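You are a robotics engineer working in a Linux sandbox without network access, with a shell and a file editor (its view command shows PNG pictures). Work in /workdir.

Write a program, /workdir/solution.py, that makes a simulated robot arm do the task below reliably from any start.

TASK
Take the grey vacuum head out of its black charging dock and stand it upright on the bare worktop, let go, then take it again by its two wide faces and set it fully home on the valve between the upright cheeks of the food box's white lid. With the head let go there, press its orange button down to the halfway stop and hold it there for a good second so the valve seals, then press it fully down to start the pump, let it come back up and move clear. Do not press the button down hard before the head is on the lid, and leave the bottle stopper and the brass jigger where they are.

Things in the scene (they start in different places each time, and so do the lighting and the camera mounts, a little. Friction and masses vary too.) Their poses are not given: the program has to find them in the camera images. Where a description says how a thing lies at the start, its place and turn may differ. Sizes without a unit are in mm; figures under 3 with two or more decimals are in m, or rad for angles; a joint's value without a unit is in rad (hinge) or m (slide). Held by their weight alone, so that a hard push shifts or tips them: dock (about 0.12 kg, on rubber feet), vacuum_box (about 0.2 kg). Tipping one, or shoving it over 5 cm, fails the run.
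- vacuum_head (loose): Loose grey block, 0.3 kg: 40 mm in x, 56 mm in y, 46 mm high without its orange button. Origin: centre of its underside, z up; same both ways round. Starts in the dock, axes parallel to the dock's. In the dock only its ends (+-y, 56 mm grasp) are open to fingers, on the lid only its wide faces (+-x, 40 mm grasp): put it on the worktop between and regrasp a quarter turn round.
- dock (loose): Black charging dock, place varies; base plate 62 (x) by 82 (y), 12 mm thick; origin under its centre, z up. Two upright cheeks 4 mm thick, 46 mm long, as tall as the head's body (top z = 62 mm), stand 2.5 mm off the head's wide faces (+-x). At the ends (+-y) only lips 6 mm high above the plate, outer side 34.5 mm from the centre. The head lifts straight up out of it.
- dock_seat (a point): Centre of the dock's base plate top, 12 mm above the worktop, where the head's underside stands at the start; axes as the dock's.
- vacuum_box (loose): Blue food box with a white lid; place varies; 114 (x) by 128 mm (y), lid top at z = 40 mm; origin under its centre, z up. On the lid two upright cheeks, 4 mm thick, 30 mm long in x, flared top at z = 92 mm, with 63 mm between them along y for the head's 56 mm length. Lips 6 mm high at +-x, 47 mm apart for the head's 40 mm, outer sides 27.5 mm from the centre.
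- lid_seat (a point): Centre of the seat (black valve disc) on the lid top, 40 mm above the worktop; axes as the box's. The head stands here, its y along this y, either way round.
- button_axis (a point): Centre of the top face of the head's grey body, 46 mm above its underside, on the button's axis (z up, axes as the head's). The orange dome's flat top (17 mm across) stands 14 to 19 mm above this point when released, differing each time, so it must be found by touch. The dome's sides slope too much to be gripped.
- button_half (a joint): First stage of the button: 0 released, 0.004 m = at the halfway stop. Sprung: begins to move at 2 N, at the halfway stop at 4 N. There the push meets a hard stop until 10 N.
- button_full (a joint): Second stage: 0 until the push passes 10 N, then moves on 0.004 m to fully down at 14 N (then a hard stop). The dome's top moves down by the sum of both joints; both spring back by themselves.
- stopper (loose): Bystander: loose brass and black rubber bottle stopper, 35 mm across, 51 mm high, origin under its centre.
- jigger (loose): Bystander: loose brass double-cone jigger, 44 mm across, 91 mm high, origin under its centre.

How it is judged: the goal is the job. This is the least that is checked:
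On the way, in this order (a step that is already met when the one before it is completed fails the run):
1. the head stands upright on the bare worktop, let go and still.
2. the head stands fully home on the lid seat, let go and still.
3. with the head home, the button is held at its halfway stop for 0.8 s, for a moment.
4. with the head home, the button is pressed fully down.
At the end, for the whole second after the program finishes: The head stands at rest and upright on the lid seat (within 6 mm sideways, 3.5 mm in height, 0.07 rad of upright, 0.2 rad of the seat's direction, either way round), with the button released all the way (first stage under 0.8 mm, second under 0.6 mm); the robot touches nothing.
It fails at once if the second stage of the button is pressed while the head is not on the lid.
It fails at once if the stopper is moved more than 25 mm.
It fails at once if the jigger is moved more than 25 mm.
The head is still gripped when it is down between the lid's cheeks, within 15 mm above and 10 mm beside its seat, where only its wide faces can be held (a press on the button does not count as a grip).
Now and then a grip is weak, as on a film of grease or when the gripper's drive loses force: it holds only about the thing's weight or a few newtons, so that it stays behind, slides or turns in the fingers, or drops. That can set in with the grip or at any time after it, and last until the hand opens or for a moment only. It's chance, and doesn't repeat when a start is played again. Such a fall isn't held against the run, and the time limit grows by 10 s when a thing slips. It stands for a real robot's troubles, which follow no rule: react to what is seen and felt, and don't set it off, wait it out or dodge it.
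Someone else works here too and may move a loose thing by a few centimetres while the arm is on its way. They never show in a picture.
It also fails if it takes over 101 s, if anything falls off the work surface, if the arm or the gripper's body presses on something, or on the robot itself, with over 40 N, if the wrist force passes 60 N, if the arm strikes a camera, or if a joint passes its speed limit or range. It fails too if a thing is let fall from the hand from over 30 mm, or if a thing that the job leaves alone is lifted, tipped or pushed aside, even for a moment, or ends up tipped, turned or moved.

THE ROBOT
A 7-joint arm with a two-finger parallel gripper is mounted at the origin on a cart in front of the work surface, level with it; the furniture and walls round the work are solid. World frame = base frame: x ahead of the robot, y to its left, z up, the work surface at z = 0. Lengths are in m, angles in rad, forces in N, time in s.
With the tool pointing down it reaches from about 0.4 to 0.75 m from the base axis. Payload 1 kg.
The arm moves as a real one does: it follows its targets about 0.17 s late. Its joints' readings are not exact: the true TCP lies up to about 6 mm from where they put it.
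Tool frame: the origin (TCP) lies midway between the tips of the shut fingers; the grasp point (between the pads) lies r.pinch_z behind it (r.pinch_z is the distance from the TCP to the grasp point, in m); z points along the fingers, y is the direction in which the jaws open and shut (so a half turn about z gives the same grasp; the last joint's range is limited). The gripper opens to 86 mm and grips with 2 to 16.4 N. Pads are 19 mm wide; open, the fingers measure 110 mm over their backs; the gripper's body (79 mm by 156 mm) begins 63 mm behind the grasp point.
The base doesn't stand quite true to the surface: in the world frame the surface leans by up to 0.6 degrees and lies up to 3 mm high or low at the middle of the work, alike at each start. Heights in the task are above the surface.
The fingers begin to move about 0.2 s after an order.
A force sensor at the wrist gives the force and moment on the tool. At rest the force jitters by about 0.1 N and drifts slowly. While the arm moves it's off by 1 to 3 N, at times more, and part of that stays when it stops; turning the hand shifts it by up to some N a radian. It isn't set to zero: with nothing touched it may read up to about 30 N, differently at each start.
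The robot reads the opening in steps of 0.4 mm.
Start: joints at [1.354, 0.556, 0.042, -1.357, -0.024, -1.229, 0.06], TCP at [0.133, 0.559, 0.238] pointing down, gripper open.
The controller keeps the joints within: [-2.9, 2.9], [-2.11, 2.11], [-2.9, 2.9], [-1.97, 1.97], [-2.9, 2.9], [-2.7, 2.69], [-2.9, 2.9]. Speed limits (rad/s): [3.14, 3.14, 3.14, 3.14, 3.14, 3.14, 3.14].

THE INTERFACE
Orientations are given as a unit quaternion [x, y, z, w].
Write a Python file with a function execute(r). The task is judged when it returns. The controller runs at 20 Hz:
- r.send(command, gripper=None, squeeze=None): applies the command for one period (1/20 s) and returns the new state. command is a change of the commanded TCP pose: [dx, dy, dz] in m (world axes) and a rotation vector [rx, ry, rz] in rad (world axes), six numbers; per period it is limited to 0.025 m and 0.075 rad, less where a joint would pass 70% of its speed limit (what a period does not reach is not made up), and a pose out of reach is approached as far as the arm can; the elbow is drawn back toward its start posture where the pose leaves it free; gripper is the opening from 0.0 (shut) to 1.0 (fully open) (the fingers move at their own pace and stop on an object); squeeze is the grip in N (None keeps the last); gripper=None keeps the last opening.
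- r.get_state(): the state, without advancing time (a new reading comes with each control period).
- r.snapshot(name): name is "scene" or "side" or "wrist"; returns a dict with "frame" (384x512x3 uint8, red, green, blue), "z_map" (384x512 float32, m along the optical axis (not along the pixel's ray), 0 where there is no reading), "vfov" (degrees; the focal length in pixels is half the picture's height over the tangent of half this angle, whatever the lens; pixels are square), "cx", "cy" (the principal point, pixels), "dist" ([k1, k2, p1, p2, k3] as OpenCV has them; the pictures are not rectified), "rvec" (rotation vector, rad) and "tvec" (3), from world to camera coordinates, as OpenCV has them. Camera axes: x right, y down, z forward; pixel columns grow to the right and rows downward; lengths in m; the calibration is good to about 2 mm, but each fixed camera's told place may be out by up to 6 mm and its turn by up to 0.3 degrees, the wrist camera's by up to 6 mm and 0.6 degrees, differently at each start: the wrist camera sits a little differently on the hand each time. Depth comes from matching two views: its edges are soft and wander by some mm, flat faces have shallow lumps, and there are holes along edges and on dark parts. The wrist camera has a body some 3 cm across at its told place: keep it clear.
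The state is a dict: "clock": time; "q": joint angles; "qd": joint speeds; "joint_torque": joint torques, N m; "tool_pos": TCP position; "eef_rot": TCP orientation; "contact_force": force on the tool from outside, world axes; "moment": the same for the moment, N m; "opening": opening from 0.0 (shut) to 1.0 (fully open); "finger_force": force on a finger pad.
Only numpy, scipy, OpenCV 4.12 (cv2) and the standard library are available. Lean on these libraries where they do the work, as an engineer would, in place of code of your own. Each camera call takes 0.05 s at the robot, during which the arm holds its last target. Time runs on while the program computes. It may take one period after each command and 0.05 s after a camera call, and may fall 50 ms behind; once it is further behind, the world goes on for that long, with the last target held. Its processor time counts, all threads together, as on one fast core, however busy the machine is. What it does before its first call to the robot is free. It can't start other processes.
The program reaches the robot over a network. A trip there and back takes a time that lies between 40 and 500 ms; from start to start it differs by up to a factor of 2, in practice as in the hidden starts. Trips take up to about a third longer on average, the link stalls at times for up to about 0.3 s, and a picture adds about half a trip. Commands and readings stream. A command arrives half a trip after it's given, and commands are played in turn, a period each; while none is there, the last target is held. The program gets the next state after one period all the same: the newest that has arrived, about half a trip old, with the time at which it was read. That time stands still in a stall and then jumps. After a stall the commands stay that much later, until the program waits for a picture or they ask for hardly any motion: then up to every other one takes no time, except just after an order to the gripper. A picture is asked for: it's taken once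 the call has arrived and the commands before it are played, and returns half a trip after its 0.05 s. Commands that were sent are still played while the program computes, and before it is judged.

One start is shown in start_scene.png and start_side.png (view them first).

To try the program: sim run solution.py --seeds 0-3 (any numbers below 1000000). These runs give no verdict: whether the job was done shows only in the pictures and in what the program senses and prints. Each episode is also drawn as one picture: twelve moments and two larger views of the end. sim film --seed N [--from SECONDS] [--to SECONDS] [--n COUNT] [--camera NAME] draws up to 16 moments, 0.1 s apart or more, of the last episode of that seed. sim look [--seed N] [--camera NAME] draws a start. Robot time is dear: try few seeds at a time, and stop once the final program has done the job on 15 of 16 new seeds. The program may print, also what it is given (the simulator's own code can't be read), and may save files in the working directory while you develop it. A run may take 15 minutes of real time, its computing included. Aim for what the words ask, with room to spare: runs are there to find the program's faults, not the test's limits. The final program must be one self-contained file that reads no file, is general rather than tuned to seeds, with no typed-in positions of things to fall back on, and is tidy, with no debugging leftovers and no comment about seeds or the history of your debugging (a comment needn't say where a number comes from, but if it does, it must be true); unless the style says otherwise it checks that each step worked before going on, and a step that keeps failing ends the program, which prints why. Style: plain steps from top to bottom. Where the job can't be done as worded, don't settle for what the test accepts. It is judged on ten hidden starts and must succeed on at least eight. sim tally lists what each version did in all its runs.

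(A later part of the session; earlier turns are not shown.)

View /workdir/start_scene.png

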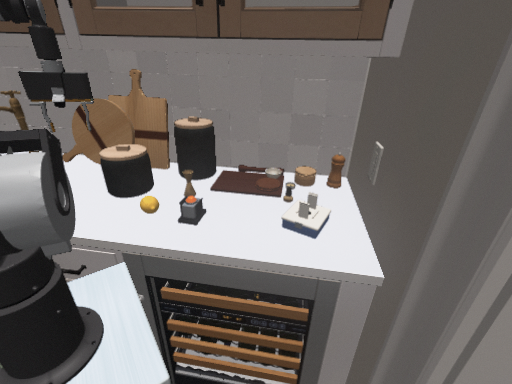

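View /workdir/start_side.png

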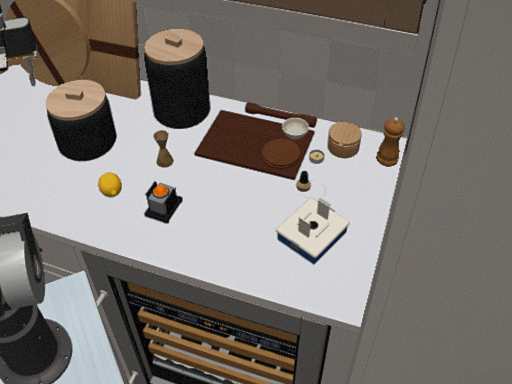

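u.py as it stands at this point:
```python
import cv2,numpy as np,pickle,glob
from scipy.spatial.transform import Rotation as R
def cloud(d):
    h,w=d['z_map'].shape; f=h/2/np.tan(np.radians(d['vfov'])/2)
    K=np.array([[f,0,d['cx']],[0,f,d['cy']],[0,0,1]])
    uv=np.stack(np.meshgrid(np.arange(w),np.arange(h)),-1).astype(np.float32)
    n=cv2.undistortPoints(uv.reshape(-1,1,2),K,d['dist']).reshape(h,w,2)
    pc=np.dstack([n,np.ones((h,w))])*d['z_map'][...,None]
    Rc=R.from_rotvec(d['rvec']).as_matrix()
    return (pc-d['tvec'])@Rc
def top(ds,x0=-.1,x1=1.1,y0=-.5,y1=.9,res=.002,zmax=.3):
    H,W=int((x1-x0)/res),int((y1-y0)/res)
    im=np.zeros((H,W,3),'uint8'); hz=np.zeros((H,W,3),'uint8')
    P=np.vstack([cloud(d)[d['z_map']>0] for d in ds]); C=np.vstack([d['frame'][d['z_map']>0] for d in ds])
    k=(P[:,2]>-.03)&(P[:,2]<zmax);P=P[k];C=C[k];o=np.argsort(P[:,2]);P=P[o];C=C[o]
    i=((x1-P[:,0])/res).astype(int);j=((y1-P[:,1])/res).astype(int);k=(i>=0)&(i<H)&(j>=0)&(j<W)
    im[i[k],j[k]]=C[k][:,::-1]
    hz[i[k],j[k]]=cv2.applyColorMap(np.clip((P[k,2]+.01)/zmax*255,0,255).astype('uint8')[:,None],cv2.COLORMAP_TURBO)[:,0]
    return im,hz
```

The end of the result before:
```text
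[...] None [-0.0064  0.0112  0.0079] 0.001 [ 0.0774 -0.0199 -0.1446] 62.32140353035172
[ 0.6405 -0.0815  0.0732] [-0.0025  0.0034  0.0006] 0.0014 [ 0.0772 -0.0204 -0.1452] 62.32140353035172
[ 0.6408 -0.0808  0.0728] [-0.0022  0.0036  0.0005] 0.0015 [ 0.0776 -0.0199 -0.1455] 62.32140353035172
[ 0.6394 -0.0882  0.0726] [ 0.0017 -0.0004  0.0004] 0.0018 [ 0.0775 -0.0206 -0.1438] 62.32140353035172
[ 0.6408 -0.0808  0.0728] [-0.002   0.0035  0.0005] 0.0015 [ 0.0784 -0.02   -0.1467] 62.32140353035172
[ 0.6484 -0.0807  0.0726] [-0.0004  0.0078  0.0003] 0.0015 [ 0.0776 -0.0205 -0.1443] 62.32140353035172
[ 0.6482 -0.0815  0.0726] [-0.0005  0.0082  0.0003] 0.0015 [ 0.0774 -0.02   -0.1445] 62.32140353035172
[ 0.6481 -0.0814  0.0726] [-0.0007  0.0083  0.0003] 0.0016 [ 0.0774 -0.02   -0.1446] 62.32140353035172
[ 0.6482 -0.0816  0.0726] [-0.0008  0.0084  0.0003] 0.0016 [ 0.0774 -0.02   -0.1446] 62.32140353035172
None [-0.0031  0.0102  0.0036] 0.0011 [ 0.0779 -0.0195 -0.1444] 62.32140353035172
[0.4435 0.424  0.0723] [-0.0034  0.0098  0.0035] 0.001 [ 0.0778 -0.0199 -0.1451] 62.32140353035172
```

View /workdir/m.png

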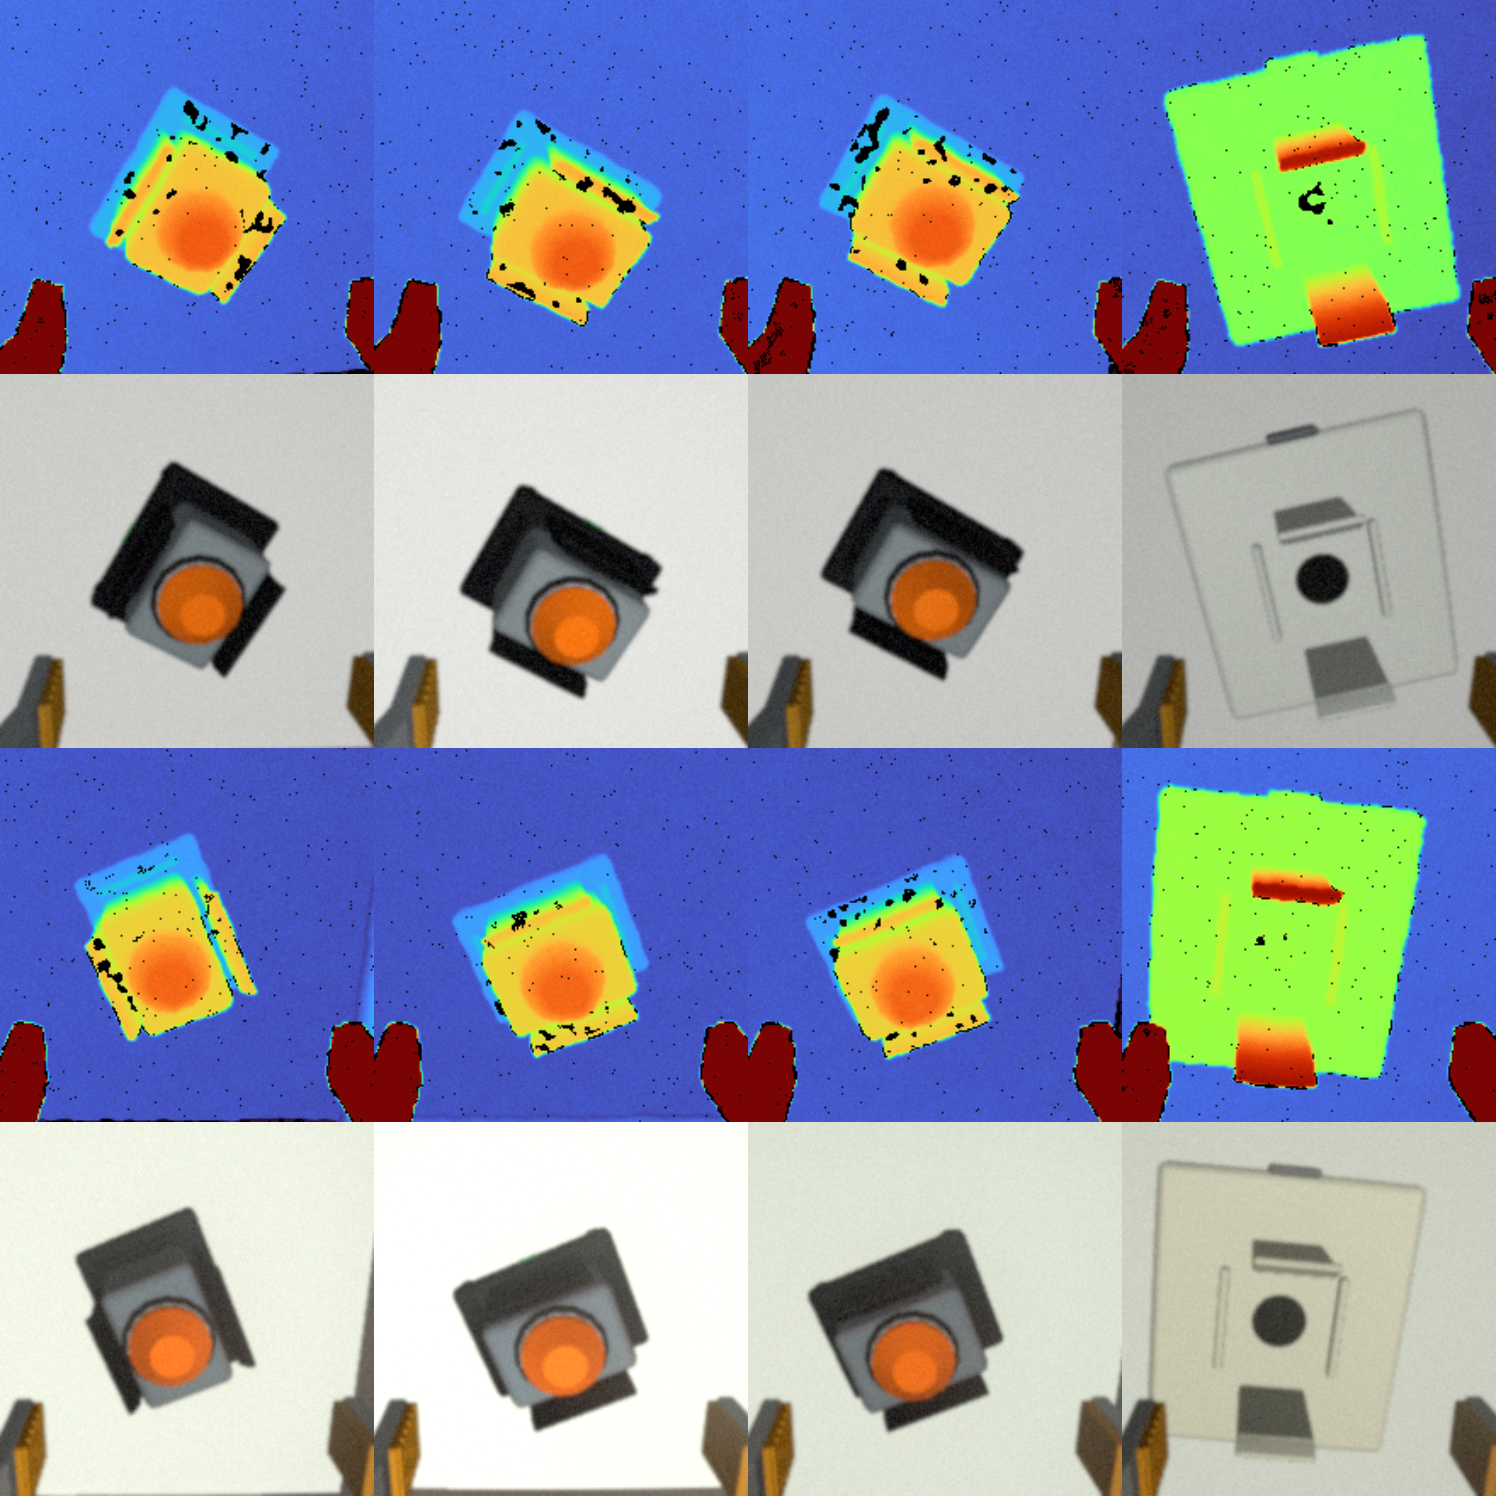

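```bash
cd /workdir; cat > a2.py <<'E'
from u import *
from scipy.optimize import least_squares
np.set_printoptions(precision=4,suppress=True,linewidth=200)
fs=sorted(glob.glob('p1*'))
L=[pickle.load(open(f,'rb')) for f in fs]
S=[l[3] for log,_ in L for l in log[::5]]
def fk(q,p):
    T=R.identity();x=np.array([0,0,p[0]])
    T=R.from_euler('z',q[0])*R.from_euler('y',q[1]); x=x+T.apply([0,0,p[1]]);T=T*R.from_euler('z',q[2]);x=x+T.apply([p[4],0,0])
    T=T*R.from_euler('y',-q[3]); x=x+T.apply([p[5],0,p[2]]);T=T*R.from_euler('z',q[4])*R.from_euler('y',-q[5]);return x+T.apply([p[6],0,p[3]])
o=least_squares(lambda p:np.concatenate([fk(s['q'],p)-s['tool_pos'] for s in S]),[.3,.4,.4,.35,0,0,0]);print(o.x,np.std(o.fun))
def plot(a,b,c,ra,rb,sc=5000):
    im=np.full((int((rb[1]-rb[0])*sc),int((ra[1]-ra[0])*sc),3),255,'uint8')
    for v in np.arange(-.2,.2,.01):
        cv2.line(im,(int((v-ra[0])*sc),0),(int((v-ra[0])*sc),2000),(200,200,200) if abs(v)>1e-6 else (0,0,255));cv2.line(im,(0,int((v-rb[0])*sc)),(2000,int((v-rb[0])*sc)),(200,200,200) if abs(v)>1e-6 else (0,0,255))
    for x,y,k in zip(a,b,c): cv2.circle(im,(int((x-ra[0])*sc),int((y-rb[0])*sc)),1,[int(t) for t in k[::-1]],-1)
    return im
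rows=[]
for log,sh in L:
  row=[]
  for k in (7,10):
    d=sh[k];P=cloud(d);Rt=R.from_quat(d['s']['eef_rot']).as_matrix();T=(P-d['s']['tool_pos'])@Rt
    m=(d['z_map']>0)&(T[...,2]<.02)&(T[...,2]>-.08);t=T[m];c=d['frame'][m]
    row+=[plot(t[:,1],t[:,2],c,(-.07,.07) if k==7 else (-.03,.03),(-.08,.02),4000),plot(t[:,0],t[:,2],c,(-.03,.03),(-.08,.02),4000)]
  d=sh[7];P=cloud(d);hsv=cv2.cvtColor(d['frame'],cv2.COLOR_RGB2HSV);ok=d['z_map']>0
  o=ok&(hsv[...,0]<15)&(hsv[...,1]>170)&(P[...,2]>.05)&(P[...,2]<.09);zt=np.percentile(P[o][:,2],90);c=P[o&(P[...,2]>zt-.002)].mean(0)
  rr=np.linalg.norm(P[...,:2]-c[:2],axis=-1);m=ok&(rr<.035)
  row.append(plot(rr[m],.1-P[m][:,2],d['frame'][m],(0,.04),(0.01,.06),8000)); print([x.shape for x in row])
  rows.append(np.hstack([x[:399] for x in row]))
cv2.imwrite('m.png',np.vstack(rows))
cv2.imwrite('m2.png',np.vstack([np.hstack([cv2.resize(cv2.convertScaleAbs(sh[k]['frame'][220:340,170:450,::-1],alpha=2),None,fx=2.7,fy=2.7) for k in (7,10)]) for _,sh in L]))
E
python3 a2.py
```

View /workdir/m.png

View /workdir/m2.png

```text
[ 2.2497  0.4708  0.3515  2.2284 -0.0322  0.0915 -0.0472] 0.016297697259101934
[(400, 560, 3), (400, 240, 3), (400, 240, 3), (400, 240, 3), (399, 320, 3)]
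[(400, 560, 3), (400, 240, 3), (400, 240, 3), (400, 240, 3), (399, 320, 3)]
```

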